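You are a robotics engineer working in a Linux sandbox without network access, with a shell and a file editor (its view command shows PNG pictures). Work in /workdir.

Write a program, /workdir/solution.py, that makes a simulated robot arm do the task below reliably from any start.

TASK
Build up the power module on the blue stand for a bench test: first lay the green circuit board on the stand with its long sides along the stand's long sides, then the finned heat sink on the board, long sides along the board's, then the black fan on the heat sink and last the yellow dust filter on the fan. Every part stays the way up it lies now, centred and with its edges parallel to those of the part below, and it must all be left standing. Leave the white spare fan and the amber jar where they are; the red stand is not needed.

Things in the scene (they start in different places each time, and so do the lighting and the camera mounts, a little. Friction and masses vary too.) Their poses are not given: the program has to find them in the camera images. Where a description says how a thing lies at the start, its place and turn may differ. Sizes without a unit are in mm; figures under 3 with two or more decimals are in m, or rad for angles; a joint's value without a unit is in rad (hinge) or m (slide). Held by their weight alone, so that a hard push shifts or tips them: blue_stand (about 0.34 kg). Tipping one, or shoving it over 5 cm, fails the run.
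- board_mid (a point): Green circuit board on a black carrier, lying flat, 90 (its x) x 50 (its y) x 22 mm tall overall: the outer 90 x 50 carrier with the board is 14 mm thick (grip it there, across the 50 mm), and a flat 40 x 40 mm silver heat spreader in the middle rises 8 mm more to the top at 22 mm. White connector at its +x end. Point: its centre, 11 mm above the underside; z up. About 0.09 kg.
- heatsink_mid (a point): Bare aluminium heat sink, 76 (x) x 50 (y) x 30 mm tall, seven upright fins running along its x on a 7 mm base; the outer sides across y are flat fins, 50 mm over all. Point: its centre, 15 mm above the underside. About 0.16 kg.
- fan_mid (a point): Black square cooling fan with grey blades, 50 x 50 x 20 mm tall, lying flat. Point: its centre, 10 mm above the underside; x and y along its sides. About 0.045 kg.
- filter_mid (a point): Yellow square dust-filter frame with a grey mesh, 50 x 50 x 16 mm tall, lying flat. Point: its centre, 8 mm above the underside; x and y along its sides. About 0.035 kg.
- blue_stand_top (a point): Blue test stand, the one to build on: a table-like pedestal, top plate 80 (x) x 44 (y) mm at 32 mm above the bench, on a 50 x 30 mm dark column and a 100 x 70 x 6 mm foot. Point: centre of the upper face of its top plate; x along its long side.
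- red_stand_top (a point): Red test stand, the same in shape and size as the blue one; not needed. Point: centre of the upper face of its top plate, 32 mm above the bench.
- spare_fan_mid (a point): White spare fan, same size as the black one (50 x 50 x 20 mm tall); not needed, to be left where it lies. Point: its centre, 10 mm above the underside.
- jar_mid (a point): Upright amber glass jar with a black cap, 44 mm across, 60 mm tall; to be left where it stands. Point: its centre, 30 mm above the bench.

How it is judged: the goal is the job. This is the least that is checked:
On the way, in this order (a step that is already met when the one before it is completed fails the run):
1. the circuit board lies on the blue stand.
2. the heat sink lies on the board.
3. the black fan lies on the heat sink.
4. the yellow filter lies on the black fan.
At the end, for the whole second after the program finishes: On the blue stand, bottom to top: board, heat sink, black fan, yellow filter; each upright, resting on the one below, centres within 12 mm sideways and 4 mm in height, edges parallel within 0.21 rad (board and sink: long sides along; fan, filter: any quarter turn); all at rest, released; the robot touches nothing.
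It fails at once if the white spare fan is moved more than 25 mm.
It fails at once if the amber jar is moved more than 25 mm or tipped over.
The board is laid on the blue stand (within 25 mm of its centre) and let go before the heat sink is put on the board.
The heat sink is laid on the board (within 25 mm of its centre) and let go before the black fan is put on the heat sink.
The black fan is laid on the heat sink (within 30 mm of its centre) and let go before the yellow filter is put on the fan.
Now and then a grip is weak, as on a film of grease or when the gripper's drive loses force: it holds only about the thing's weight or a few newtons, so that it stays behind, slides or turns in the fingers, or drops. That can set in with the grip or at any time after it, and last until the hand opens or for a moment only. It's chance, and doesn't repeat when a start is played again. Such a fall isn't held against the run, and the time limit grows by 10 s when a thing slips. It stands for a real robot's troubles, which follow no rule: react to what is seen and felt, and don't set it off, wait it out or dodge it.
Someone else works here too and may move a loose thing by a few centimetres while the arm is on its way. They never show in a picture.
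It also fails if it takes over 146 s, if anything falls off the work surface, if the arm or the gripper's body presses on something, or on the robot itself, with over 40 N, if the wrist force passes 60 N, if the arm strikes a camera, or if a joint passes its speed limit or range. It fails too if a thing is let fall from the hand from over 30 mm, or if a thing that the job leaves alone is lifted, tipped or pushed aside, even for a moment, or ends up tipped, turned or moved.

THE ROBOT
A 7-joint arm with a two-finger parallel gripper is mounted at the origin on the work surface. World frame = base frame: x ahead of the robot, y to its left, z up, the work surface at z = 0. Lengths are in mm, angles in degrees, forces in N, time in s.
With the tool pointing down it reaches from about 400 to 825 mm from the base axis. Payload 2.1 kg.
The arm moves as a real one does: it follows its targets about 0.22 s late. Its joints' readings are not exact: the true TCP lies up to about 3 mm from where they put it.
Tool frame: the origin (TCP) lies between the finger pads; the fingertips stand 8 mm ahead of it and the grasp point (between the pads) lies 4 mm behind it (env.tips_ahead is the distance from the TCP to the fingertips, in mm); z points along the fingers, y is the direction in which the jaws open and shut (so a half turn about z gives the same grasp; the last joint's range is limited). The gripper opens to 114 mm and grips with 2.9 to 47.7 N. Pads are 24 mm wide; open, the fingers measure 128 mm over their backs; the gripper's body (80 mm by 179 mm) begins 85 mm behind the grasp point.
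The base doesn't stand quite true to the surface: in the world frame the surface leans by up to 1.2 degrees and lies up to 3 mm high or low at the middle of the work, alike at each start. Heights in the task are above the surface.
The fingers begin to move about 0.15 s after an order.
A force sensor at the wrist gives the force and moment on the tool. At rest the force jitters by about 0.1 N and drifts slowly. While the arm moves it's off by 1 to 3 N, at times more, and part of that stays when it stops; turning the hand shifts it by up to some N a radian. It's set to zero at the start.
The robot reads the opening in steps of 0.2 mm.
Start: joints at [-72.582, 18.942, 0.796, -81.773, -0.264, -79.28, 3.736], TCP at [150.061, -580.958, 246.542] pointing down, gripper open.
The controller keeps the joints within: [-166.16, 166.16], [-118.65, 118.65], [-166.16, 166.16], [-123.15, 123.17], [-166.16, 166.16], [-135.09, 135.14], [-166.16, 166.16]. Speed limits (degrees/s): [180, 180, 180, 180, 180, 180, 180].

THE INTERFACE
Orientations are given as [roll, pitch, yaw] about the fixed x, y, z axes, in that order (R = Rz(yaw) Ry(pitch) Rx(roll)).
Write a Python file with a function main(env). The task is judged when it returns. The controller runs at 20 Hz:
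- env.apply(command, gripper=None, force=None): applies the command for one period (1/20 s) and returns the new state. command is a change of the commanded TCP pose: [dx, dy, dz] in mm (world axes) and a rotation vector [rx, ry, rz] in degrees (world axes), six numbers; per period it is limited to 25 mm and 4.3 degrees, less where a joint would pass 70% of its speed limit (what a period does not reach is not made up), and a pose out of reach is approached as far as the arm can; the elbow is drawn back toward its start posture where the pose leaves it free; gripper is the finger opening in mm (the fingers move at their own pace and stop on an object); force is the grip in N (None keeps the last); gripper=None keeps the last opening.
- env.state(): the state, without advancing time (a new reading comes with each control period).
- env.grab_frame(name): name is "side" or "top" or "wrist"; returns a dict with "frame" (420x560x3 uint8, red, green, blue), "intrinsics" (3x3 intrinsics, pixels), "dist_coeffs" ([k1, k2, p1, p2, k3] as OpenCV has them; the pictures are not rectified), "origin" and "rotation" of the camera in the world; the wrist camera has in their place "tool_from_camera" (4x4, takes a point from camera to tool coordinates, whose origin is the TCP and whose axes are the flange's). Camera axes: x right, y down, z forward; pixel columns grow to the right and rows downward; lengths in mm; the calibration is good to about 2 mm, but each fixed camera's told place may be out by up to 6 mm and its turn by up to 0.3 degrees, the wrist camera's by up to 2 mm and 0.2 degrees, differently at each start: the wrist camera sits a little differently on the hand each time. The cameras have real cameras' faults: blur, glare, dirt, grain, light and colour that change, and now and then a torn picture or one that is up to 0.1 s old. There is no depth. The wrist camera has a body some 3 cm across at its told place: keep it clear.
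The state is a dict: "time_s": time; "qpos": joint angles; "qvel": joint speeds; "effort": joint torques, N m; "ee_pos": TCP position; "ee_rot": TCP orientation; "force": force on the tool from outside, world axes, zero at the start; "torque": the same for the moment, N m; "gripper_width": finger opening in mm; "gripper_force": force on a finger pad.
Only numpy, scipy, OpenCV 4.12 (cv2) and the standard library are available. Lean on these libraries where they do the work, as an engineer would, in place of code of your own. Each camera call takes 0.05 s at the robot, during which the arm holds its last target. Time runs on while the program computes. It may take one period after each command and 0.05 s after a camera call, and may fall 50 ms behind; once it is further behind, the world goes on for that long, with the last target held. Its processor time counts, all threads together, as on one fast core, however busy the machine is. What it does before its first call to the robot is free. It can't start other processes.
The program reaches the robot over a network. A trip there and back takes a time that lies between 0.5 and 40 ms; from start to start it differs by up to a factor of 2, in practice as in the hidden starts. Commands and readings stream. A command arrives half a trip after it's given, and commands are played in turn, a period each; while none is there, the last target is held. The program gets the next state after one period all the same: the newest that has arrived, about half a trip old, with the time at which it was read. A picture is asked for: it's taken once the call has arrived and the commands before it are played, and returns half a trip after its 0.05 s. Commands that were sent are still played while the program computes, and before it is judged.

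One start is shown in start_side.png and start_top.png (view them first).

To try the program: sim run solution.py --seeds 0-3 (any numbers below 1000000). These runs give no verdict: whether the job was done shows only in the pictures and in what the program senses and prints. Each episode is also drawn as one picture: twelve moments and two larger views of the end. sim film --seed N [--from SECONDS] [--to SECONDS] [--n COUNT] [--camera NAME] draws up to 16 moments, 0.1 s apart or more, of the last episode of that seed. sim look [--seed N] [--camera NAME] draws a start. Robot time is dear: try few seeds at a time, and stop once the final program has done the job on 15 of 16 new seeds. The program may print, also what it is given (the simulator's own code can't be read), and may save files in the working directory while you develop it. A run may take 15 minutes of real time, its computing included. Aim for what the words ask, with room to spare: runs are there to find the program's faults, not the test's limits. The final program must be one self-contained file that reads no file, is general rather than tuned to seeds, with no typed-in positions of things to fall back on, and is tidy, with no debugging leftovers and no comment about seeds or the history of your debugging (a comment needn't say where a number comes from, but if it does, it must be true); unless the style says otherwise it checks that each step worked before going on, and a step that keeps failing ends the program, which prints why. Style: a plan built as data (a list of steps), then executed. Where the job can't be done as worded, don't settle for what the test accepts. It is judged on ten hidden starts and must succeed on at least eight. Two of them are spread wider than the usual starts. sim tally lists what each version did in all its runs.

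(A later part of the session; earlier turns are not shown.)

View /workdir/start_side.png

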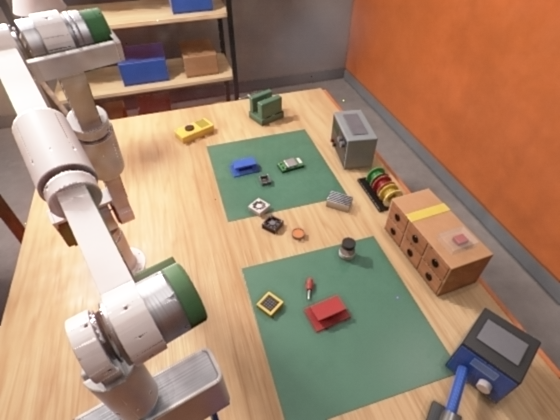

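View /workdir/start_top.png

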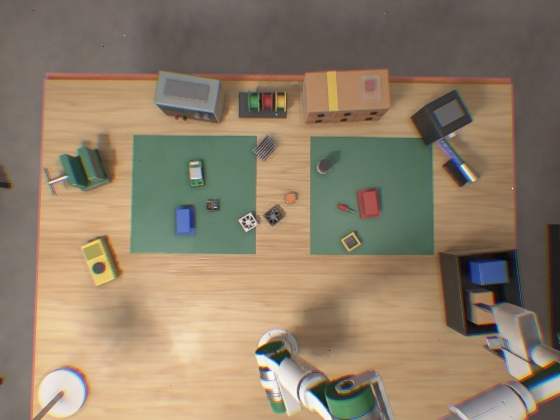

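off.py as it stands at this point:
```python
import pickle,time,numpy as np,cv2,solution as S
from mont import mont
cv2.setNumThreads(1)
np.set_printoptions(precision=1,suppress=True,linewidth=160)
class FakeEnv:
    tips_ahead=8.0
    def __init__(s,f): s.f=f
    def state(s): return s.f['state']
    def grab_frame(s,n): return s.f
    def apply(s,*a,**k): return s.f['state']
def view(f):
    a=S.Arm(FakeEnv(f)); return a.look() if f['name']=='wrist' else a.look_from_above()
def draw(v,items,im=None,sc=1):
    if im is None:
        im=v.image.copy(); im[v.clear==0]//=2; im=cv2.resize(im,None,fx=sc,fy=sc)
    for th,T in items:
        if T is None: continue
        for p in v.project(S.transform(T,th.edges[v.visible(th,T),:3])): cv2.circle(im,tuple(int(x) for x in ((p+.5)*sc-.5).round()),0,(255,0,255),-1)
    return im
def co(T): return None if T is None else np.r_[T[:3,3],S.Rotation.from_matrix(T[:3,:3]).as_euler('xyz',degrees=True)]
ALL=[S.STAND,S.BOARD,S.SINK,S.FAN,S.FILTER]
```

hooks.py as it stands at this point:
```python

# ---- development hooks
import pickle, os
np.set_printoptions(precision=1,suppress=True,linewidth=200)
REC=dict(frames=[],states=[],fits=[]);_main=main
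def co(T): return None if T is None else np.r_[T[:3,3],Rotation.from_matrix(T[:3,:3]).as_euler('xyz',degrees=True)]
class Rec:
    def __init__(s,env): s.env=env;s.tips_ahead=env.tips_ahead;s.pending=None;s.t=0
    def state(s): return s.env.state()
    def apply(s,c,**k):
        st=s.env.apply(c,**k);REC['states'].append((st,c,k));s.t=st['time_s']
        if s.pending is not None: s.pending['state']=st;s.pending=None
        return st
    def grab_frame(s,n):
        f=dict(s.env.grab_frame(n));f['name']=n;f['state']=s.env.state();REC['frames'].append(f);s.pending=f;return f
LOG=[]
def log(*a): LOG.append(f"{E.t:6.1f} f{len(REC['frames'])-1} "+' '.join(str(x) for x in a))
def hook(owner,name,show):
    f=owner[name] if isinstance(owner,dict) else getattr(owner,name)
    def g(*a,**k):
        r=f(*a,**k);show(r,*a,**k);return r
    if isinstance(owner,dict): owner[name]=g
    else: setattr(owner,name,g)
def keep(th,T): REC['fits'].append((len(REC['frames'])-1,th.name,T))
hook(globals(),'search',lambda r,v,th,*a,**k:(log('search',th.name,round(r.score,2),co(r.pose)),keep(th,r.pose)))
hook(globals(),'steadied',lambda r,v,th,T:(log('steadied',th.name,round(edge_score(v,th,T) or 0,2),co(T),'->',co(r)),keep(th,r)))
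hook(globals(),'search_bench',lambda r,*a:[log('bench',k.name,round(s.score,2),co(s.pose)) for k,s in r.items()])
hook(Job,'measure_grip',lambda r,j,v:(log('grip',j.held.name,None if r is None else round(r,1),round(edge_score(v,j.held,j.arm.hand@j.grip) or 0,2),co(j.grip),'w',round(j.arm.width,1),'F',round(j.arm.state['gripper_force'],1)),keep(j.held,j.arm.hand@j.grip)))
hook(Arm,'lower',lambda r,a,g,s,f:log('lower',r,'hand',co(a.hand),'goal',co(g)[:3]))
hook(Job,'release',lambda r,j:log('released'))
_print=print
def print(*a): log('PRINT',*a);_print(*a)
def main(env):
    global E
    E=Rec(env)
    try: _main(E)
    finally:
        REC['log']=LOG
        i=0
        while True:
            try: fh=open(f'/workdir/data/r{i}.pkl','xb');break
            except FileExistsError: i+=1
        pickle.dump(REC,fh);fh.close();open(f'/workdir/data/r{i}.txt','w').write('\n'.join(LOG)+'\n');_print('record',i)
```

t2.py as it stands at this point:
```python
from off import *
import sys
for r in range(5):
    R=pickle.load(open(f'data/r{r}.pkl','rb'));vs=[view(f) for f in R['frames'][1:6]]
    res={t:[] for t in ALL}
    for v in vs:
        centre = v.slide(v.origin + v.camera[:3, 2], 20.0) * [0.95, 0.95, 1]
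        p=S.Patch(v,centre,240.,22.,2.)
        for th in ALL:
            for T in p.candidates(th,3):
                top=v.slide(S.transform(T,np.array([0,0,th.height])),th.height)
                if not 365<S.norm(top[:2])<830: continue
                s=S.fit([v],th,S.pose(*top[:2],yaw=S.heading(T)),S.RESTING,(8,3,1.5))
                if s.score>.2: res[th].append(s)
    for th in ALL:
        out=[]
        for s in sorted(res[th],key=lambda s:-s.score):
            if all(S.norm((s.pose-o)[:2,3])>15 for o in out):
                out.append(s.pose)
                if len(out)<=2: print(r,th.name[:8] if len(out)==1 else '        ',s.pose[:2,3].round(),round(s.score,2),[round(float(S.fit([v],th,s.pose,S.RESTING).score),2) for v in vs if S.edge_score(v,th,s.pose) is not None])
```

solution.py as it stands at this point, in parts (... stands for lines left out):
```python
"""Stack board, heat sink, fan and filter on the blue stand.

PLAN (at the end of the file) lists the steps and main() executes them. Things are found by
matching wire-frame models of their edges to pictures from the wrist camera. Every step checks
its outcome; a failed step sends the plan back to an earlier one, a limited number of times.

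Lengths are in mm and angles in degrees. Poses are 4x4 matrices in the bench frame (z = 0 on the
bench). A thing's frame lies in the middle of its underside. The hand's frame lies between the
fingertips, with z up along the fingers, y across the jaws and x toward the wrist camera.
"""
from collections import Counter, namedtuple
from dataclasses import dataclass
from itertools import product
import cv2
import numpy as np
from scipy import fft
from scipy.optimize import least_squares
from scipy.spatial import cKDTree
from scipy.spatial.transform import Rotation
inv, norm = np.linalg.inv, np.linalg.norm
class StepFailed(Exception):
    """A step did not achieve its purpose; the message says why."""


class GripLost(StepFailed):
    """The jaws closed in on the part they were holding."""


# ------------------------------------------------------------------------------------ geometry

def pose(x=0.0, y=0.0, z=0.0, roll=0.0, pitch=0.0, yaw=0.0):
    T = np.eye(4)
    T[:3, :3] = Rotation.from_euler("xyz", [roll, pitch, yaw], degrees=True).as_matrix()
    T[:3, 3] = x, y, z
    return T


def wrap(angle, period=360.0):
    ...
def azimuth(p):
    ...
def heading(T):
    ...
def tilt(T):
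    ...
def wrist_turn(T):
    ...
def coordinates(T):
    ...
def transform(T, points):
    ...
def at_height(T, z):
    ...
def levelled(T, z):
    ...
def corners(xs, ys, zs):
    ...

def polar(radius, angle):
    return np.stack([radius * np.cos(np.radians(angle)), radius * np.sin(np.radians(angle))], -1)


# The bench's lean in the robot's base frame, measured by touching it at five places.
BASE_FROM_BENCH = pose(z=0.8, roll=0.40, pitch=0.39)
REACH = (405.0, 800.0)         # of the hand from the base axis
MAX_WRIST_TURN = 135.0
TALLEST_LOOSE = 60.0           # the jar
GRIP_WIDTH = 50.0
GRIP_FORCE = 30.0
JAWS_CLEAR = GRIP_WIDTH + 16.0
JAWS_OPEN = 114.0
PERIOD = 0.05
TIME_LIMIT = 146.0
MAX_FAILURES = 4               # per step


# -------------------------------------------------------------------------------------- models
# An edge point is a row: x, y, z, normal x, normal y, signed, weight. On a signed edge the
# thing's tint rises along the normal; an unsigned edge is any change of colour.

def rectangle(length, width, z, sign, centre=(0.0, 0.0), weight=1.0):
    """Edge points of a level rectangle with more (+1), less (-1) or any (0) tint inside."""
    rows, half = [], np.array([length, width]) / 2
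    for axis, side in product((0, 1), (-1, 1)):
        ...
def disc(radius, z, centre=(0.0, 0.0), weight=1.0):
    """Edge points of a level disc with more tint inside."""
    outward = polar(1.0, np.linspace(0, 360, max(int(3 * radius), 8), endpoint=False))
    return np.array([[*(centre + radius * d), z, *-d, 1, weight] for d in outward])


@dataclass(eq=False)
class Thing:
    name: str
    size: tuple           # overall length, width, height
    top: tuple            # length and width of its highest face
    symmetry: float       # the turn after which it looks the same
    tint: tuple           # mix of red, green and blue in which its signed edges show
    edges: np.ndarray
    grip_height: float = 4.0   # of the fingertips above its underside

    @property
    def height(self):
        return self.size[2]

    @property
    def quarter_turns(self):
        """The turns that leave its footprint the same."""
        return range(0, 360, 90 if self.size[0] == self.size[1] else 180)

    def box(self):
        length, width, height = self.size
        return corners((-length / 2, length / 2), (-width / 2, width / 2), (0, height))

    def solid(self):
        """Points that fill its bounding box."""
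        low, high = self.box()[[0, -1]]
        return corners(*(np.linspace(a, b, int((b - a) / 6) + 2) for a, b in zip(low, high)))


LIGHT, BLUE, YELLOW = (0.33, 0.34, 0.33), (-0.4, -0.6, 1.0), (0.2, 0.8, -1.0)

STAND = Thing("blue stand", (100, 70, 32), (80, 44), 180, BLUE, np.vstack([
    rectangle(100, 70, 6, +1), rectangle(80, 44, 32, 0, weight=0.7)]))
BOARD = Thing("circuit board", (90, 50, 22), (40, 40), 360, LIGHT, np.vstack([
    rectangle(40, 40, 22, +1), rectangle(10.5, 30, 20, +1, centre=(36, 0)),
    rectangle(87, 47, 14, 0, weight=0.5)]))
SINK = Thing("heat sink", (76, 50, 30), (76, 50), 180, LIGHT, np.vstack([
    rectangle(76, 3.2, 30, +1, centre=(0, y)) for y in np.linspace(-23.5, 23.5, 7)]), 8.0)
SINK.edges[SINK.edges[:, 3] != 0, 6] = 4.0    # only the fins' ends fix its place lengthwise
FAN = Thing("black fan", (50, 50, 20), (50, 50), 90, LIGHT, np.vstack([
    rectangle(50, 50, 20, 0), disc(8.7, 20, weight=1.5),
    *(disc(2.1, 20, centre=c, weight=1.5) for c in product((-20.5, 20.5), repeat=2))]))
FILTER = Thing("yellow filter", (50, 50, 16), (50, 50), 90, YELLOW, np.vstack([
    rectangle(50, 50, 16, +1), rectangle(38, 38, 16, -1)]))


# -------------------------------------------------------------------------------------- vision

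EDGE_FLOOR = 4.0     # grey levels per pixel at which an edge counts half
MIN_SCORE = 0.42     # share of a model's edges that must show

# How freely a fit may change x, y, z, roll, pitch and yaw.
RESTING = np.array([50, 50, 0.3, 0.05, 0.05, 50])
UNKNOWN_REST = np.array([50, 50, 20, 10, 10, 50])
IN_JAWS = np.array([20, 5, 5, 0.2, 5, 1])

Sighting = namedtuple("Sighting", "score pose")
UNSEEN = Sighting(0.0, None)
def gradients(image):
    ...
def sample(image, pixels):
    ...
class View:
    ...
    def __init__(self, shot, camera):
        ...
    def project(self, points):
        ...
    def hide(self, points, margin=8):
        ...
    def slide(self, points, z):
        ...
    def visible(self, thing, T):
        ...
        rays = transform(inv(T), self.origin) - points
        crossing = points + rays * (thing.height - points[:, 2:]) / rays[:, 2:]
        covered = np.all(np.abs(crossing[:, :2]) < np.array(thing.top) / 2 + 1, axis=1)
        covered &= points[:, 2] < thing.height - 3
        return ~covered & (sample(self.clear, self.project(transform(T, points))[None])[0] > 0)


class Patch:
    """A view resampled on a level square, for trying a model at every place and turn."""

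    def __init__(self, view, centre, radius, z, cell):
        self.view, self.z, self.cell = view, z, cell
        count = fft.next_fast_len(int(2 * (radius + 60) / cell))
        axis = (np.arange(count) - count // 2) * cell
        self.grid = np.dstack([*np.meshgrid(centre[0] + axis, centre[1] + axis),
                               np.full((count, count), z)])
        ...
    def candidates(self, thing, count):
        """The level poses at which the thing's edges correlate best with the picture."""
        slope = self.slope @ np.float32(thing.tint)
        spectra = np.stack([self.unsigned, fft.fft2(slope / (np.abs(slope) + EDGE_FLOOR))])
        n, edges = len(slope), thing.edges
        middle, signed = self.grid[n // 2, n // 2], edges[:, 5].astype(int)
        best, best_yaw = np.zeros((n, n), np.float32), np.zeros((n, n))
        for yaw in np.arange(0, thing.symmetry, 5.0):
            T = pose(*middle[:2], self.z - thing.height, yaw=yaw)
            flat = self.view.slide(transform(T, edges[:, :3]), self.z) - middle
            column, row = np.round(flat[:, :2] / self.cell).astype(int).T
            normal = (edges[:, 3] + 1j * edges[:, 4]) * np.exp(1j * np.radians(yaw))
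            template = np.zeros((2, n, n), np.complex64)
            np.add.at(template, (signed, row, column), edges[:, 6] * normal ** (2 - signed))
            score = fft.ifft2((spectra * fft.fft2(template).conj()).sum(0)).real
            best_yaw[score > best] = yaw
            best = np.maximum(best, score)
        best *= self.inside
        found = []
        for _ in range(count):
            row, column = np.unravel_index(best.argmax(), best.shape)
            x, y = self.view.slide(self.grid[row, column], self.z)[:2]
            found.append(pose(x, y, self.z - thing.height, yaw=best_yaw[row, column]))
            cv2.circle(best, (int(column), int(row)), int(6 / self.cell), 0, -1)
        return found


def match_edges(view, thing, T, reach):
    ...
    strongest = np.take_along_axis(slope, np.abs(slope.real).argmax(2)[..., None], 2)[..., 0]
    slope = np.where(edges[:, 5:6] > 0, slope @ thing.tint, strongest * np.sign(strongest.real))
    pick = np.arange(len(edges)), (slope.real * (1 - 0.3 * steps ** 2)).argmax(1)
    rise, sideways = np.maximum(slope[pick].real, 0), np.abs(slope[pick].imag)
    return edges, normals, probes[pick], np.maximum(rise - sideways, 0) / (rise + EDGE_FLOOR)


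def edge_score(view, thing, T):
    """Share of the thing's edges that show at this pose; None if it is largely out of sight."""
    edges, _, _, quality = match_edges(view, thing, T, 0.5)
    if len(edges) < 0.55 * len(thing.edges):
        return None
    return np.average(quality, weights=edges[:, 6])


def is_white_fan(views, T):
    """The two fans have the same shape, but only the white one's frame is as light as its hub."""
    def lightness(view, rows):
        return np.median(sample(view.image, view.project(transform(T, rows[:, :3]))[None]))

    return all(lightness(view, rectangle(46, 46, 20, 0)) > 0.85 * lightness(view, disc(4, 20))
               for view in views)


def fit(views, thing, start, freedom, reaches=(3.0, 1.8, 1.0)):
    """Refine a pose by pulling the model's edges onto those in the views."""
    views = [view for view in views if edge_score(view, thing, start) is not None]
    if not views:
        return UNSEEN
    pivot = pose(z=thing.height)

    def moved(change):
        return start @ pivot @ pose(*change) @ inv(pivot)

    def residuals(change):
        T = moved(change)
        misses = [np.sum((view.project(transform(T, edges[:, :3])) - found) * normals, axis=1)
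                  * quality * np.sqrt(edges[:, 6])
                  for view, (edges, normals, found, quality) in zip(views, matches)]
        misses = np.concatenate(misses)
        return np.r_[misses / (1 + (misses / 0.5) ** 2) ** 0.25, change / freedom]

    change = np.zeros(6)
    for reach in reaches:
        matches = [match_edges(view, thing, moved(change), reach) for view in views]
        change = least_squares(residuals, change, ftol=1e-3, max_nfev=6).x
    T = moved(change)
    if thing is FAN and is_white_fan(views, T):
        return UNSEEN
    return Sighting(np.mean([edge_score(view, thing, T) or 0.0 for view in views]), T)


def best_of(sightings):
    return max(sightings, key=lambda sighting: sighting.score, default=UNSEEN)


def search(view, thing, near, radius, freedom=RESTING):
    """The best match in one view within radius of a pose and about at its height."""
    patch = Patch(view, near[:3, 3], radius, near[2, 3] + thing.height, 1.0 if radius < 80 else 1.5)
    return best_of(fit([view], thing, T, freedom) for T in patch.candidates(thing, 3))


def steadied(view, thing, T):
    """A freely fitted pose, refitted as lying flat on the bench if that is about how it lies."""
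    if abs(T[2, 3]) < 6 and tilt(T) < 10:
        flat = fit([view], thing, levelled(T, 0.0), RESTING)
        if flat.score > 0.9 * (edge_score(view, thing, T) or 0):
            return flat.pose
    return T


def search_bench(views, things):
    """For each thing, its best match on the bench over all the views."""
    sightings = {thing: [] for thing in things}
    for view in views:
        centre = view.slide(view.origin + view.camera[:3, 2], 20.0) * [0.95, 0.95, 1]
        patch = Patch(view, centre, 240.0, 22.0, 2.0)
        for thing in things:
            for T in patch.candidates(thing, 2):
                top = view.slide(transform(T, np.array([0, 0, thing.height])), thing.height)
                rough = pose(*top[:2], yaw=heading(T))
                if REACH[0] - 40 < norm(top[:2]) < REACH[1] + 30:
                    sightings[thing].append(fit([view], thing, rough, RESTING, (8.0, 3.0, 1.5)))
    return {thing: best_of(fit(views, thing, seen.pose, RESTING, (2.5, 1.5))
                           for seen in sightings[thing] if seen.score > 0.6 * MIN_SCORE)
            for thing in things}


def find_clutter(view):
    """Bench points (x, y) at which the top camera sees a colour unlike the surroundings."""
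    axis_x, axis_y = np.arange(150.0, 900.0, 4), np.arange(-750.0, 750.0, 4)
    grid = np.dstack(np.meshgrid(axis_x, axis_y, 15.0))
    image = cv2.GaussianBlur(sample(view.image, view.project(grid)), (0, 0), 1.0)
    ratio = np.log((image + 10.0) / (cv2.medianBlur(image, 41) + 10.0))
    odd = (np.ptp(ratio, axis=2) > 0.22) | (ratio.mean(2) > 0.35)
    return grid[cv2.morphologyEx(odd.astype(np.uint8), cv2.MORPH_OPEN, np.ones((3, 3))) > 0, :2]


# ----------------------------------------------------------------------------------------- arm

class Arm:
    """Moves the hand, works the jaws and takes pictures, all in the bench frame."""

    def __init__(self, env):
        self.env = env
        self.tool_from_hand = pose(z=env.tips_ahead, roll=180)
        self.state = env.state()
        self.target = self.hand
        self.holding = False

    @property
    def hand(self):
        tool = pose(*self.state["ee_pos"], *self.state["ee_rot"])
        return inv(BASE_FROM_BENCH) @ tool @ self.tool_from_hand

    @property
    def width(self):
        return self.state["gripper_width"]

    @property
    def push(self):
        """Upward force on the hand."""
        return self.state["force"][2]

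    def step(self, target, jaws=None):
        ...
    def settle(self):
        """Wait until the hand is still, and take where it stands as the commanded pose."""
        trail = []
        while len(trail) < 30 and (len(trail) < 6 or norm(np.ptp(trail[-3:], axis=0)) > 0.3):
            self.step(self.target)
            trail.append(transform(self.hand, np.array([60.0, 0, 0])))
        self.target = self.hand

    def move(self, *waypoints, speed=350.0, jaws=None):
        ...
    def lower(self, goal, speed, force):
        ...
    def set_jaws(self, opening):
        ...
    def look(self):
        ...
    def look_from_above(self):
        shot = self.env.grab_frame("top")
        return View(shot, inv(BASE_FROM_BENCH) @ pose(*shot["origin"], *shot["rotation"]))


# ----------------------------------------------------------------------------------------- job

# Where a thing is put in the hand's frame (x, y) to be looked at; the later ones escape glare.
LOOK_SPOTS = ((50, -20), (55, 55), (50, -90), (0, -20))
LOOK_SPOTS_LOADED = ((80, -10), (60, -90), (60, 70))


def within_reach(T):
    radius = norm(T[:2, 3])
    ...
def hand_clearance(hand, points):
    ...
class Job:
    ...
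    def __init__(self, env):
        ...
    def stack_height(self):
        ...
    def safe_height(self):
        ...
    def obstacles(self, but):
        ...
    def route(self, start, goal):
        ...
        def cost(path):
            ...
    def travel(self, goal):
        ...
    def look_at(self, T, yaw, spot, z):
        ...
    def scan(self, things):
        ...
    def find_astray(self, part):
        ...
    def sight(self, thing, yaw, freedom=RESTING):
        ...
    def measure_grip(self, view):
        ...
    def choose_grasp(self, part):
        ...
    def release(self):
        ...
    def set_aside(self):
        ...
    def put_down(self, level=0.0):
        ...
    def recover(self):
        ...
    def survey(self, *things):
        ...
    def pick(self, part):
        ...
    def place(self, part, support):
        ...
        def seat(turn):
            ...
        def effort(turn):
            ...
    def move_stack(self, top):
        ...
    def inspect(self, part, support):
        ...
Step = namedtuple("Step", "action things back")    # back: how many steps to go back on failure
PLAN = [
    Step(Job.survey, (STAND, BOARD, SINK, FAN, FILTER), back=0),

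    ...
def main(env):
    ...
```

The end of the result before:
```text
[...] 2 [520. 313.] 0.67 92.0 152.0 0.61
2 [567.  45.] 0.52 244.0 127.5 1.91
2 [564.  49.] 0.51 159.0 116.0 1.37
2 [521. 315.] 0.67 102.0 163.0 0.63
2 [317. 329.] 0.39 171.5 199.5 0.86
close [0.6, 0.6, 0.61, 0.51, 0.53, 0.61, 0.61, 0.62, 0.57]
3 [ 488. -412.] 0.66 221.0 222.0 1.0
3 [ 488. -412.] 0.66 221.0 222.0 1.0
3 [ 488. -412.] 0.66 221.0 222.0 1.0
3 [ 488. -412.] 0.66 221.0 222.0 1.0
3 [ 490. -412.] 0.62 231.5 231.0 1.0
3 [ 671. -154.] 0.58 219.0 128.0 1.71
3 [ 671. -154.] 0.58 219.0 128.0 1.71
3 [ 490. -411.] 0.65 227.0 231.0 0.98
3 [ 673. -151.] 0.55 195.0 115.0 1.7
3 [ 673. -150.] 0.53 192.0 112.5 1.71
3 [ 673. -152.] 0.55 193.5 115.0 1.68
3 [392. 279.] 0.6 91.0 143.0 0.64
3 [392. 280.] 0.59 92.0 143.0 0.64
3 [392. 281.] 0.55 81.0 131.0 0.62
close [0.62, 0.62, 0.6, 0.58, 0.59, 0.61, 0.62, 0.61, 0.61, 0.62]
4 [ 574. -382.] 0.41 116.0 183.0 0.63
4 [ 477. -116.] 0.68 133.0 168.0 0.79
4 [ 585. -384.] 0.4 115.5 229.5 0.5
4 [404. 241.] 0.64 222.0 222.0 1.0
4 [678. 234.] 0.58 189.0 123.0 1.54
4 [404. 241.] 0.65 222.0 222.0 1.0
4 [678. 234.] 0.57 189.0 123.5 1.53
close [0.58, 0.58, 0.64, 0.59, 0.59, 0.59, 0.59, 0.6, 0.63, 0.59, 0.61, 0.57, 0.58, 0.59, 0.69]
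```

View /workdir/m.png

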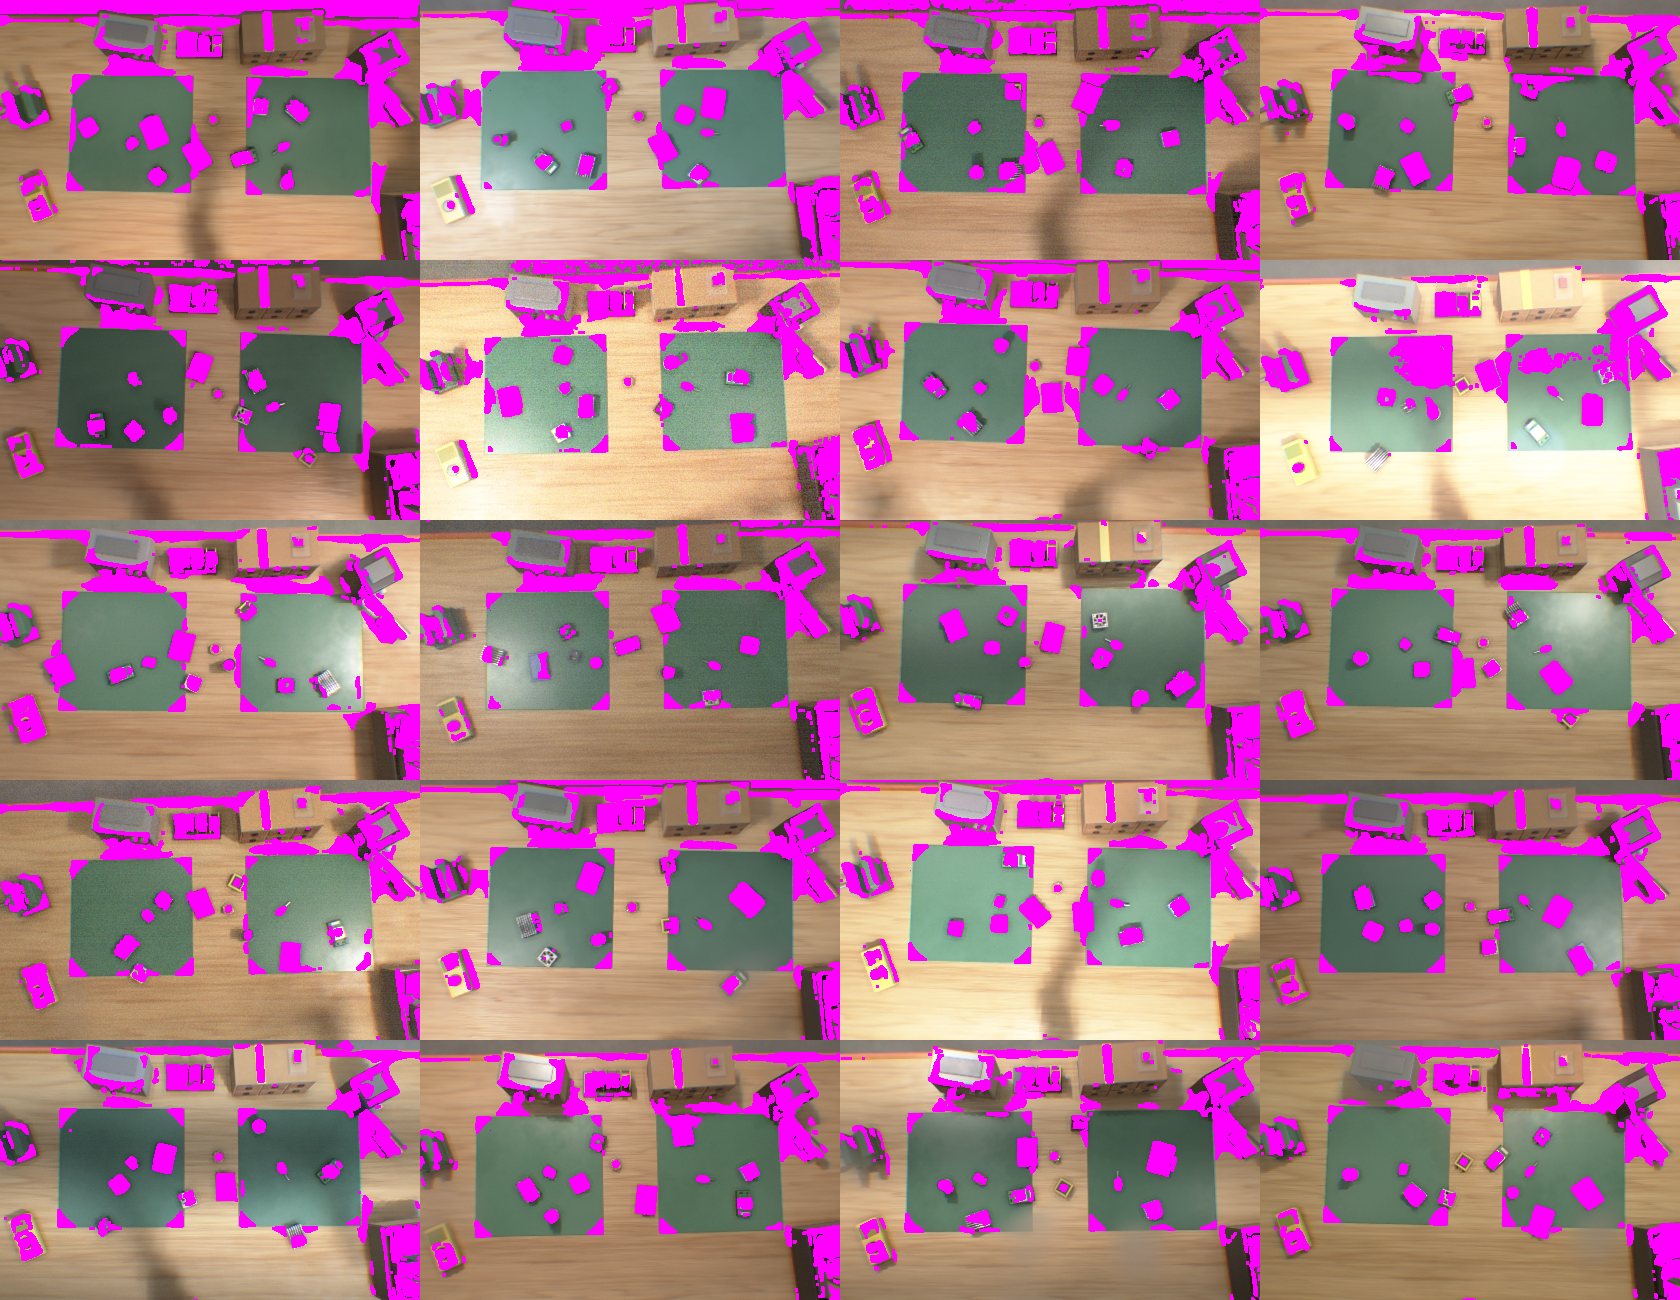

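```bash
cd /workdir; cp solution.py v1.py; python3 - <<'E'
s=open('solution.py').read()
def rep(a,b,n=1):
    global s
    assert s.count(a)>=1,a
    s=s.replace(a,b)
def between(a,b,new):
    global s
    i=s.index(a);j=s.index(b,i) if b else len(s);s=s[:i]+new+s[j:]

rep("its outcome; a failed step sends the plan back to an earlier one, a limited number of times.",
    "its outcome; after a failure the hand is emptied and the plan is taken up again at the first part\nthat is not yet on the stack, a limited number of times.")
between("REACH = (405.0","\n\n# ---------------------------------------------------------------------------------","""NEAREST, FARTHEST = 405.0, 800.0    # the work area's distance from the base axis
FARTHEST_LOOK = 715.0               # keeps the hand off the tall equipment round the work area
EQUIPMENT_HEIGHT = 150.0
TALLEST_LOOSE = 60.0                # the jar
MAX_WRIST_TURN = 120.0
GRIP_WIDTH = 50.0
GRIP_FORCE = 30.0
JAWS_CLEAR = GRIP_WIDTH + 16.0
JAWS_WIDE = 114.0
PERIOD = 0.05
MAX_FAILURES = 5                    # per step
""")
between('SINK = Thing(','FAN = Thing','''FINS = np.vstack([rectangle(76, 3.2, 30, +1, centre=(0, y)) for y in np.linspace(-23.5, 23.5, 7)])
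FINS[FINS[:, 3] != 0, 5:] = 0, 4.0    # their ends: any contrast, and all that fixes x
SINK = Thing("heat sink", (76, 50, 30), (76, 50), 180, LIGHT, FINS, grip_height=8.0)
''')
rep("MIN_SCORE = 0.42 ","MIN_SCORE = 0.47 ")
rep("cv2.circle(best, (int(column), int(row)), int(6 / self.cell), 0, -1)",
    "spacing = 6 if len(found) == 1 else 25    # a close runner-up, then other places\n            cv2.circle(best, (int(column), int(row)), int(spacing / self.cell), 0, -1)")
between("def edge_score(","def find_clutter(",'''def edge_score(view, thing, T):
    """Share of the thing's edges that show at this pose; 0 if it is largely out of sight."""
    if not view.shows(thing, T):
        return 0.0
    edges, _, _, quality = match_edges(view, thing, T, 0.5)
    return np.average(quality, weights=edges[:, 6])


def is_white_fan(view, T):
    """The two fans have the same shape, but only the white one's frame is as light as its hub."""
    frame, hub = (np.median(sample(view.image, view.project(transform(T, rows[:, :3]))[None]))
                  for rows in (rectangle(46, 46, 20, 0), disc(4, 20)))
    return frame > 0.9 * hub


def fit(view, thing, start, freedom, reaches=(3.0, 1.8, 1.0)):
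    """Refine a pose by pulling the model's edges onto those in the view."""
    if not view.shows(thing, start):
        return UNSEEN
    pivot = pose(z=thing.height)

    def moved(change):
        return start @ pivot @ pose(*change) @ inv(pivot)

    def residuals(change, edges, normals, found, quality):
        pixels = view.project(transform(moved(change), edges[:, :3]))
        misses = np.sum((pixels - found) * normals, axis=1) * quality * np.sqrt(edges[:, 6])
        return np.r_[misses / (1 + (misses / 0.5) ** 2) ** 0.25, change / freedom]

    change = np.zeros(6)
    for reach in reaches:
        matches = match_edges(view, thing, moved(change), reach)
        change = least_squares(residuals, change, args=matches, ftol=1e-3, max_nfev=6).x
    T = moved(change)
    if thing is FAN and is_white_fan(view, T):
        return UNSEEN
    return Sighting(edge_score(view, thing, T), T)


def best_of(sightings):
    return max(sightings, key=lambda sighting: sighting.score, default=UNSEEN)


def search(view, thing, near, radius, freedom=RESTING):
    """The best match within radius of a pose and about at its height, headed most like it."""
    cell = 1.0 if radius < 80 else 1.5
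    patch = Patch(view, near[:3, 3], radius, near[2, 3] + thing.height, cell)
    return best_of(fit(view, thing, thing.turned_toward(T, heading(near)), freedom)
                   for T in patch.candidates(thing, 4))


def steadied(view, thing, T, levels):
    """A freely fitted pose, refitted as lying flat on a known level if that suits the view."""
    for level in levels:
        if abs(T[2, 3] - level) < 7 and tilt(T) < 12:
            flat = fit(view, thing, levelled(T, level), RESTING)
            if flat.score > 0.88 * edge_score(view, thing, T):
                return flat.pose
    return T


def search_bench(views, things):
    """For each thing, its best match on the bench over all the views."""
    sightings = {thing: [] for thing in things}
    for view in views:
        centre = view.slide(view.origin + view.camera[:3, 2], 20.0) * [0.95, 0.95, 1]
        patch = Patch(view, centre, 260.0, 22.0, 2.0)
        for thing in things:
            for T in patch.candidates(thing, 4):
                top = view.slide(transform(T, np.array([0, 0, thing.height])), thing.height)
                if NEAREST - 60 < norm(top[:2]) < FARTHEST + 30:
                    rough = pose(*top[:2], yaw=heading(T))
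                    sightings[thing].append(fit(view, thing, rough, RESTING, (8.0, 3.0, 1.5)))

    def confirmed(thing, seen):
        scores = [fit(view, thing, seen.pose, RESTING).score
                  for view in views if view.shows(thing, seen.pose)]
        return Sighting(0.7 * seen.score + 0.3 * np.mean(scores), seen.pose)

    return {thing: best_of(confirmed(thing, seen) for seen in found if seen.score > 0.8 * MIN_SCORE)
            for thing, found in sightings.items()}


''')
rep('''

class Patch:''','''
    def shows(self, thing, T):
        return self.visible(thing, T).mean() > 0.55


class Patch:''')
rep('''    def box(self):''','''    def turned_toward(self, T, yaw):
        """Of the poses in which it looks as it does at T, the one headed most nearly at yaw."""
        return T @ pose(yaw=self.symmetry * round(wrap(yaw - heading(T)) / self.symmetry))

    def box(self):''')
rep('''    odd = (np.ptp(ratio, axis=2) > 0.22) | (ratio.mean(2) > 0.35)
''','''    _, saturation, value = cv2.split(cv2.cvtColor(image, cv2.COLOR_RGB2HSV))
    black = (saturation < 45) & (value < 0.5 * np.median(value))
    odd = (np.ptp(ratio, axis=2) > 0.18) | (ratio.mean(2) > 0.35) | black
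''')
rep('"""Bench points (x, y) at which the top camera sees a colour unlike the surroundings."""','"""Bench points (x, y) where the top camera sees black or a colour unlike its surroundings."""')
rep('''"""Wait until the hand is still, and take where it stands as the commanded pose."""''','''"""Wait until the hand is still, then correct the record of what was commanded."""''')
rep('''        self.target = self.hand

    def move(''','''        wanted, reached = coordinates(self.target), coordinates(self.hand)
        trust = 1.0 if norm(reached - wanted) > 5 else 0.4    # small misses are mostly friction
        self.target = pose(*(wanted + trust * (reached - wanted)))

    def move(''')
rep('''    @property
    def push(self):''','''    @property
    def squeeze(self):
        return self.state["gripper_force"]

    @property
    def push(self):''')
between("# Where a thing is put in the hand's frame",None,'''# Where a thing is put in the hand's frame (x, y) to be looked at; changing spot escapes glare.
LOOK_SPOTS = ((50, -20), (55, 55), (50, -90), (0, -20))
# With a load, the stack is kept out from under it.
LOOK_SPOTS_LOADED = ((55, -85), (55, 85), (75, -80), (25, -95), (25, 100))

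EQUIPMENT = np.array([[*polar(FARTHEST, angle), z] for angle in np.arange(-70, 70, 0.5)
                      for z in np.linspace(90, EQUIPMENT_HEIGHT, 5)])


def viewpoint(T, yaw, spot, z):
    """The hand pose that puts T under the given spot, as nearly as the work area allows."""
    hand = pose(*T[:2, 3], z, yaw=yaw) @ pose(-spot[0], -spot[1])
    radius = norm(hand[:2, 3])
    hand[:2, 3] *= np.clip(radius, NEAREST, FARTHEST_LOOK) / radius
    return hand


def hand_clearance(hand, points):
    """Distances from the open fingers and from the gripper's body to the nearest point."""
    x, y, z = transform(inv(hand), points).T
    fingers = np.c_[abs(x) - 12, abs(abs(y) - JAWS_CLEAR / 2 - 3.5) - 3.5, -z]
    body = np.c_[abs(x) - 40, abs(y) - 90, 97 - z]
    return [norm(np.maximum(gaps, 0), axis=1).min() for gaps in (fingers, body)]


def misfit(part, T, support_pose):
    """How far a part is off the centre of its support, and how far turned from its edges."""
    error = inv(support_pose) @ T
    return norm(error[:2, 3]), abs(wrap(heading(error), part.quarter_turns.step))


class Job:
    """The steps of the plan and what they have learnt about the scene."""

    def __init__(self, env):
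        self.arm = Arm(env)
        self.poses = {}             # where each thing was last seen
        self.astray = set()         # parts that may lie some way from there
        self.stack = []             # what is built and checked, from the stand up
        self.clutter = None
        self.scans = 0
        self.held = None
        self.grip = None            # the held part's pose in the hand's frame

    # Moving about

    @property
    def stack_height(self):
        return sum(thing.height for thing in self.stack)

    @property
    def safe_height(self):
        """Height of the fingertips at which they and their load clear everything."""
        tops = [T[2, 3] + thing.height for thing, T in self.poses.items() if thing is not self.held]
        hang = -transform(self.grip, self.held.box())[:, 2].min() if self.held else 12.0
        return max([TALLEST_LOOSE, *tops]) + hang + 18

    def obstacles(self, but):
        """Points on everything known to be on the bench but one thing."""
        points = [transform(T, thing.solid()) for thing, T in self.poses.items() if thing is not but]
        return np.vstack([*points, np.insert(self.clutter, 2, 20.0, axis=1), EQUIPMENT])

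    def room(self, places):
        """Distance from each place (x, y) to the nearest thing but the held part."""
        return cKDTree(self.obstacles(self.held)[:, :2]).query(places)[0]

    def route(self, start, goal):
        """Points of an arc about the base; with a load, it passes over as little as it can."""
        share = np.linspace(0, 1, 25)
        angles = azimuth(start) + share * (azimuth(goal) - azimuth(start))
        first, last = norm(start), norm(goal)
        paths = [polar(first + share * (last - first), angles)]
        if not self.held:
            return paths[0]
        paths += [polar(np.interp(share, [0, 0.25, 0.75, 1], [first, a, b, last]), angles)
                  for a, b in product(np.linspace(NEAREST + 10, 690, 8), repeat=2)]
        paths = np.array(paths)
        exposed = np.clip((80 - self.room(paths[:, 1:])) / 40, 0, 1)
        return paths[np.argmin(np.sum(norm(np.diff(paths, axis=1), axis=2) * (1 + 4 * exposed), 1))]

    def travel(self, goal, jaws=JAWS_CLEAR):
        """Rise to a safe height, cross over and come down on the goal."""
        safe = self.safe_height
        if self.arm.target[2, 3] < safe - 10:
            self.arm.move(at_height(self.arm.target, safe), speed=200.0)
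        start, end = coordinates(self.arm.target), coordinates(goal)
        path = self.route(start[:2], end[:2])
        distance = np.r_[0, np.cumsum(norm(np.diff(path, axis=0), axis=1) + 1e-6)]
        rows = start + np.outer(distance / distance[-1], end - start)
        rows[:, :2], rows[:, 2] = path, np.maximum(rows[:, 2], safe)
        self.arm.move(*(pose(*row) for row in rows), goal,
                      speed=280.0 if self.held else 400.0, jaws=None if self.held else jaws)

    # Finding things

    def scan(self, things):
        """Photograph the whole work area and note where the things lie."""
        angles = np.linspace(-54, 54, 6) if self.scans % 2 else np.linspace(-48, 48, 5)
        self.scans += 1
        views = []
        for angle in angles if self.arm.hand[1, 3] < 0 else -angles:
            self.travel(pose(*polar(600.0, angle), 320.0, yaw=angle), JAWS_WIDE)
            views.append(self.arm.look())
        for thing, seen in search_bench(views, things).items():
            if seen.score < 0.85 * MIN_SCORE:
                raise StepFailed(f"the {thing.name} is nowhere to be seen")
            self.poses[thing] = seen.pose
            self.astray.discard(thing)

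    def find_astray(self, part):
        """Look for a part around the place where it was lost, on the bench or on the stack."""
        near = self.poses[part]
        levels = [0.0, 22.0]
        if norm((near - self.poses[STAND])[:2, 3]) < 170:
            levels.append(self.stack_height)
        for spot in LOOK_SPOTS[:2]:
            self.travel(viewpoint(near, azimuth(near[:3, 3]), spot, self.stack_height + 110), JAWS_WIDE)
            view = self.arm.look()
            seen = best_of(search(view, part, at_height(near, z), 150.0, UNKNOWN_REST) for z in levels)
            if seen.score > MIN_SCORE:
                self.poses[part] = seen.pose
                self.astray.discard(part)
                return
        self.scan([part])

    def sight(self, thing, yaw, freedom):
        """Find a thing near its noted pose from close by; returns the view that showed it."""
        near = self.poses[thing]
        for spot in LOOK_SPOTS:
            self.travel(viewpoint(near, yaw, spot, self.safe_height + 5))
            view = self.arm.look()
            seen = search(view, thing, near, 75.0, freedom)
            if seen.score > MIN_SCORE:
                self.poses[thing] = seen.pose
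                return view
        self.astray.add(thing)
        raise StepFailed(f"the {thing.name} is not where it should be")

    def measure_grip(self, view):
        """Update the held part's pose in the hand. Returns how far it has slid; None if unseen."""
        hand, part = self.arm.hand, self.held
        seen = fit(view, part, hand @ self.grip, IN_JAWS)
        if seen.score < 1.15 * MIN_SCORE:
            seen = best_of([seen, *(
                fit(view, part, hand @ pose(z=-sag, pitch=turn) @ self.grip, IN_JAWS)
                for sag, turn in product((0, 6, 12), (-30, -15, 0, 15, 30)))])
        if seen.score < 0.8 * MIN_SCORE:
            return None
        if edge_score(view, part, hand @ self.grip) > 0.88 * seen.score:
            return 0.0
        before, self.grip = self.grip, inv(hand) @ seen.pose
        return norm(transform(self.grip, part.box()) - transform(before, part.box()), axis=1).max()

    def sight_stack(self, yaw):
        """With a part in the hand, find both it and the top of the stack afresh."""
        arm, part, top = self.arm, self.held, self.stack[-1]

        def drawback(spot):
            hand = viewpoint(self.poses[top], yaw, spot, 0.0)
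            miss = norm((inv(hand) @ self.poses[top])[:2, 3] - spot)
            return (2 * miss + 2 * max(55 - self.room(hand[:2, 3]), 0) + 10 * LOOK_SPOTS_LOADED.index(spot)
                    + 0.1 * norm((hand - arm.hand)[:2, 3]))

        stack_seen = False
        for spot in sorted(LOOK_SPOTS_LOADED, key=drawback)[:4]:
            self.travel(viewpoint(self.poses[top], yaw, spot, self.safe_height))
            view = arm.look()
            part_seen = self.measure_grip(view) is not None
            view.hide(transform(arm.hand @ self.grip, part.box()), margin=3)
            seen = search(view, top, self.poses[top], 70.0)
            if seen.score > MIN_SCORE:
                stack_seen = True
                self.follow_stack(view, seen.pose)
                if part_seen:
                    return
        if not stack_seen and top is not STAND:
            self.astray.add(self.stack.pop())
        raise StepFailed(f"the {(part if stack_seen else top).name} is not where it should be")

    def follow_stack(self, view, found):
        """The stack's top is seen at a pose: either the stand moved with it or it was knocked."""
        top = self.stack[-1]
        shift = levelled(found, 0.0) @ inv(levelled(self.poses[top], 0.0))
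        if top is not STAND and max(misfit(top, found, self.poses[top])) > 6:
            view.hide(transform(found, top.box()), margin=2)
            stayed, moved = (match_edges(view, STAND, T, 2.5)[3].sum()
                             for T in (self.poses[STAND], shift @ self.poses[STAND]))
            if stayed > moved:
                self.poses[self.stack.pop()] = found
                raise StepFailed(f"the {top.name} has been knocked out of place")
        for thing in self.stack:
            self.poses[thing] = shift @ self.poses[thing]

    # Handling parts

    def choose_grasp(self, part):
        """The hand pose for gripping a part that best keeps clear of its neighbours."""
        T, obstacles = self.poses[part], self.obstacles(part)
        options = []
        for turn, lean in product(part.quarter_turns, (0, -12, 12, -24, 24)):
            tips = part.grip_height + 12 * np.sin(np.radians(abs(lean)))
            hand = T @ pose(z=tips, pitch=lean, yaw=turn)
            if abs(wrist_turn(hand)) < MAX_WRIST_TURN:
                fingers, body = hand_clearance(hand, obstacles)
                cost = (abs(wrist_turn(hand)) / 45 + abs(lean) / 2
                        + max(10 - fingers, 0) / 2 + 2 * max(12 - body, 0))
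                options.append((cost, hand))
        return min(options, key=lambda option: option[0])[1]

    def close_on(self, part):
        """Close the jaws and note how the part sits in them; a grip that feels weak is redone."""
        arm = self.arm
        grip = inv(arm.hand) @ self.poses[part]
        self.held, self.grip = part, part.turned_toward(grip, 0.0)    # its y across the jaws
        for attempt in range(3):
            if attempt:
                print(f"The grip on the {part.name} feels weak; gripping again.")
                arm.set_jaws(JAWS_CLEAR)
            arm.set_jaws(0.0)
            seen = fit(arm.look(), part, arm.hand @ self.grip, RESTING)
            if seen.score > MIN_SCORE:
                self.grip = inv(arm.hand) @ seen.pose
            if arm.squeeze > 0.7 * GRIP_FORCE:
                break
        width = arm.width
        if abs(width - GRIP_WIDTH) > 3:
            self.release()
            raise StepFailed(f"the jaws closed to {width:.0f} mm on the {part.name}")
        arm.holding = True

    def release(self):
        """Open the jaws and withdraw upward."""
        arm, part = self.arm, self.held
        arm.holding = False
        arm.set_jaws(JAWS_CLEAR)
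        left_at = arm.hand @ self.grip
        self.poses[part], self.held = levelled(left_at, max(left_at[2, 3], 0.0)), None
        arm.move(pose(z=part.height + 15) @ arm.target, speed=150.0)

    def put_down(self):
        """Set the held part back where it was taken if it is still there, else on free bench."""
        arm, part, here = self.arm, self.held, self.arm.hand
        level = self.poses[part][2, 3]
        if norm((here - self.poses[part])[:2, 3]) > 20:
            spots = np.array([polar(r, a) for r in range(440, 680, 20) for a in range(-46, 47, 2)])
            room = np.minimum(self.room(spots), norm(spots - self.poses[STAND][:2, 3], axis=1) - 60)
            spot = spots[np.argmin(norm(spots - here[:2, 3], axis=1) + 20 * np.maximum(75 - room, 0))]
            self.travel(pose(*spot, 55.0, yaw=azimuth(spot) + np.clip(wrist_turn(here), -90, 90)))
            level = 0.0
        arm.lower(at_height(arm.target, level + 2), 22.0, 4.0)
        self.release()

    def empty_hand(self):
        """After a failed step, get the hand free without letting anything fall from it."""
        while self.held:
            part, here = self.held, self.arm.hand
            try:
                self.arm.settle()
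                if self.arm.width > 8:
                    self.put_down()
            except GripLost:
                continue
            if self.held:
                self.held = None
                if norm((here - self.poses[part])[:2, 3]) > 20:
                    on_stack = norm((here - self.poses[STAND])[:2, 3]) < 70
                    self.poses[part] = levelled(here, self.stack_height if on_stack else 0.0)
                    self.astray.add(part)

    # Steps

    def survey(self, stand, *parts):
        """Find the stand and the parts, and note everything else on the bench as clutter."""
        if self.clutter is None:
            self.clutter = find_clutter(self.arm.look_from_above())
        self.scan([stand, *parts])
        known = np.vstack([transform(T, thing.solid()) for thing, T in self.poses.items()])
        self.clutter = self.clutter[cKDTree(known[:, :2]).query(self.clutter)[0] > 14]
        self.stack = [stand]

    def pick(self, part):
        """Find the part afresh, grip it and check that it comes up firmly held."""
        arm, levels = self.arm, (0.0, self.stack_height)
        if part in self.astray:
            self.find_astray(part)
        view = self.sight(part, heading(self.choose_grasp(part)), UNKNOWN_REST)
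        lying = self.poses[part] = steadied(view, part, self.poses[part], levels)
        if (abs(lying[2, 3] - self.stack_height) < 2 and tilt(lying) < 2
                and max(misfit(part, lying, self.poses[self.stack[-1]])) < 3):
            return    # it slipped from the hand onto its proper place

        grasp = inv(lying) @ self.choose_grasp(part)    # in the part's frame
        above = lying @ pose(z=max(part.height + 25, 65 - lying[2, 3]) - grasp[2, 3]) @ grasp
        arm.move(at_height(above, max(arm.target[2, 3], above[2, 3])), above, speed=200.0)
        view = arm.look()
        seen = fit(view, part, lying, UNKNOWN_REST)
        if seen.score > MIN_SCORE:
            lying = self.poses[part] = steadied(view, part, seen.pose, levels)
        elif search(view, part, lying, 75.0).score > MIN_SCORE:
            raise StepFailed(f"the {part.name} moved while the hand came near")

        arm.move(lying @ pose(z=part.height + 8 - part.grip_height) @ grasp, speed=120.0)
        if arm.lower(lying @ grasp, 35.0, 7.0) and (arm.hand - lying @ grasp)[2, 3] > 4:
            arm.move(above, speed=100.0)
            raise StepFailed(f"the fingers met something on the way down to the {part.name}")
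        self.close_on(part)
        arm.move(pose(z=20.0) @ arm.target, speed=100.0)
        if (self.measure_grip(arm.look()) or 0) > 5:
            raise StepFailed(f"the {part.name} slid in the jaws")

    def place(self, part, support):
        """Carry the part over, find its support afresh, lower it until it touches and let go."""
        if not self.held:
            return
        arm, level = self.arm, self.stack_height

        def seat(turn, gap=0.0):
            return levelled(self.poses[support], level + gap) @ pose(yaw=turn) @ inv(self.grip)

        def effort(turn):
            hand = seat(turn)
            return (abs(wrist_turn(hand)) + 0.3 * abs(wrist_turn(hand) - wrist_turn(arm.hand))
                    + 10 * max(12 - hand_clearance(hand, EQUIPMENT)[1], 0)
                    + 1000 * (abs(wrist_turn(hand)) > MAX_WRIST_TURN))

        turn = min(part.quarter_turns, key=effort)
        self.sight_stack(heading(seat(turn)))
        if tilt(seat(turn)) > 35:
            raise StepFailed(f"the {part.name} has turned too far in the jaws")
        hover = seat(turn, 12.0)
        arm.move(at_height(hover, max(arm.target[2, 3], hover[2, 3])), hover, speed=180.0)
        if self.measure_grip(arm.look()):
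            arm.move(seat(turn, 12.0), speed=100.0)

        touched = arm.lower(seat(turn, -6.0), 15.0, 3.0)
        if touched and (arm.hand @ self.grip)[2, 3] > level + 4:    # early: feel once more
            touched = arm.lower(seat(turn, -6.0), 10.0, 3.0)
        if not touched:    # a weak grip lets the part ride up without a force to be felt
            self.measure_grip(arm.look())
            if (arm.hand @ self.grip)[2, 3] < level - 4:
                raise StepFailed(f"the {part.name} did not come to rest on the {support.name}")
        self.release()

    def inspect(self, part, support):
        """Check that the part lies flat on its support, centred and square."""
        self.poses[part] = levelled(self.poses[part], self.stack_height)
        view = self.sight(part, heading(self.arm.hand), UNKNOWN_REST)
        lying = self.poses[part] = steadied(view, part, self.poses[part], [self.stack_height])
        offset, twist = misfit(part, lying, self.poses[support])
        report = f"{offset:.1f} mm off centre, turned {twist:.1f} and tilted {tilt(lying):.0f} degrees"
        if offset > 5 or twist > 5 or tilt(lying) > 8 or abs(lying[2, 3] - self.stack_height) > 7:
            raise StepFailed(f"the {part.name} lies {report}")
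        self.poses[part] = levelled(lying, self.stack_height)
        self.stack.append(part)
        print(f"The {part.name} lies on the {support.name}, {report}.")


# ---------------------------------------------------------------------------------------- plan

Step = namedtuple("Step", "action things")    # the first of the things is the one it is about

PLAN = [
    Step(Job.survey, (STAND, BOARD, SINK, FAN, FILTER)),

    Step(Job.pick, (BOARD,)),
    Step(Job.place, (BOARD, STAND)),
    Step(Job.inspect, (BOARD, STAND)),

    Step(Job.pick, (SINK,)),
    Step(Job.place, (SINK, BOARD)),
    Step(Job.inspect, (SINK, BOARD)),

    Step(Job.pick, (FAN,)),
    Step(Job.place, (FAN, SINK)),
    Step(Job.inspect, (FAN, SINK)),

    Step(Job.pick, (FILTER,)),
    Step(Job.place, (FILTER, FAN)),
    Step(Job.inspect, (FILTER, FAN)),
]


def main(env):
    cv2.setNumThreads(1)
    job, failures, index = Job(env), Counter(), 0
    while index < len(PLAN):
        action, things = PLAN[index]
        try:
            action(job, *things)
            index += 1
        except StepFailed as reason:
            print(f"{action.__name__} failed at {job.arm.state['time_s']:.0f} s: {reason}.")
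            job.empty_hand()
            failures[index] += 1
            if failures[index] == MAX_FAILURES:
                print(f"Giving up: {action.__name__} has failed {MAX_FAILURES} times.")
                return
            index = next(i for i, step in enumerate(PLAN) if step.things[0] not in job.stack)
    print("The power module is built.")
''')
open('solution.py','w').write(s)
h=open('hooks.py').read()
h=h.replace("lambda r,v,th,T:(log('steadied'","lambda r,v,th,T,l:(log('steadied'")
open('hooks.py','w').write(h)
E
cat > t2.py <<'E'
from off import *
import sys
for r in eval(sys.argv[1]):
    R=pickle.load(open(f'data/r{r}.pkl','rb'));vs=[view(f) for f in R['frames'][1:6]]
    t=time.process_time();res=S.search_bench(vs,ALL);print(round(time.process_time()-t,1),[(round(float(s.score),2),s.pose[:2,3].round().tolist()) for s in res.values()])
E
python3 t2.py 'range(5)'; cat solution.py hooks.py > dev.py; sim run dev.py --seeds 3,12,18
```

```text
3.5 [(0.66, [426.0, -337.0]), (0.73, [451.0, 254.0]), (0.78, [644.0, 179.0]), (0.64, [545.0, -134.0]), (0.62, [501.0, -25.0])]
3.5 [(0.67, [474.0, -120.0]), (0.74, [431.0, 291.0]), (0.75, [415.0, 149.0]), (0.62, [688.0, 68.0]), (0.68, [586.0, -197.0])]
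3.8 [(0.77, [597.0, -53.0]), (0.77, [394.0, -219.0]), (0.76, [308.0, 341.0]), (0.67, [520.0, 313.0]), (0.69, [564.0, 43.0])]
3.5 [(0.71, [452.0, 9.0]), (0.73, [287.0, -361.0]), (0.78, [695.0, 180.0]), (0.6, [392.0, 279.0]), (0.72, [671.0, -153.0])]
4.0 [(0.65, [405.0, -396.0]), (0.79, [580.0, -389.0]), (0.79, [491.0, 152.0]), (0.62, [477.0, -116.0]), (0.7, [679.0, 234.0])]
seed 3: ran (131.19 s, 5.28 s of it while the program computed)
  peaks (forces smoothed over 0.04 s; joint_speed as a share of its limit): {'wrist_N': 9.24, 'joint_speed': 0.27}; upsets: ['board was moved 25 mm at 17.3 s']
  printed:
    The circuit board lies on the blue stand, 1.9 mm off centre, turned 0.2 and tilted 0 degrees.
    The heat sink lies on the circuit board, 1.6 mm off centre, turned 0.0 and tilted 0 degrees.
    pick failed at 64 s: the black fan slid in the jaws.
    pick failed at 77 s: the black fan slid in the jaws.
    pick failed at 89 s: the black fan slid in the jaws.
    The black fan lies on the heat sink, 1.1 mm off centre, turned 0.4 and tilted 0 degrees.
    The yellow filter lies on the black fan, 1.2 mm off centre, turned 0.2 and tilted 0 degrees.
    The power module is built.
    record 7
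seed 12: ran (102.41 s, 4.7 s of it while the program computed)
  peaks (forces smoothed over 0.04 s; joint_speed as a share of its limit): {'wrist_N': 6.61, 'joint_speed': 0.51}
  printed:
    The circuit board lies on the blue stand, 1.2 mm off centre, turned 0.3 and tilted 0 degrees.
    The heat sink lies on the circuit board, 0.9 mm off centre, turned 0.1 and tilted 0 degrees.
    The black fan lies on the heat sink, 1.1 mm off centre, turned 0.1 and tilted 0 degrees.
    The yellow filter lies on the black fan, 1.2 mm off centre, turned 0.1 and tilted 0 degrees.
    The power module is built.
    record 6
seed 18: ran (94.97 s, 4.7 s of it while the program computed)
  peaks (forces smoothed over 0.04 s; joint_speed as a share of its limit): {'wrist_N': 12.54, 'joint_speed': 0.37}; upsets: ['board was moved 35 mm at 16.2 s']
  printed:
    The circuit board lies on the blue stand, 0.9 mm off centre, turned 0.0 and tilted 0 degrees.
    The heat sink lies on the circuit board, 1.4 mm off centre, turned 0.2 and tilted 0 degrees.
    The black fan lies on the heat sink, 1.6 mm off centre, turned 0.0 and tilted 0 degrees.
    The yellow filter lies on the black fan, 1.2 mm off centre, turned 0.1 and tilted 0 degrees.
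    The power module is built.
    record 5
seed 3 drawn, picture: /workdir/pics/film_11_3.png
seed 12 drawn, picture: /workdir/pics/film_11_12.png
seed 18 drawn, picture: /workdir/pics/film_11_18.png
3 run
```

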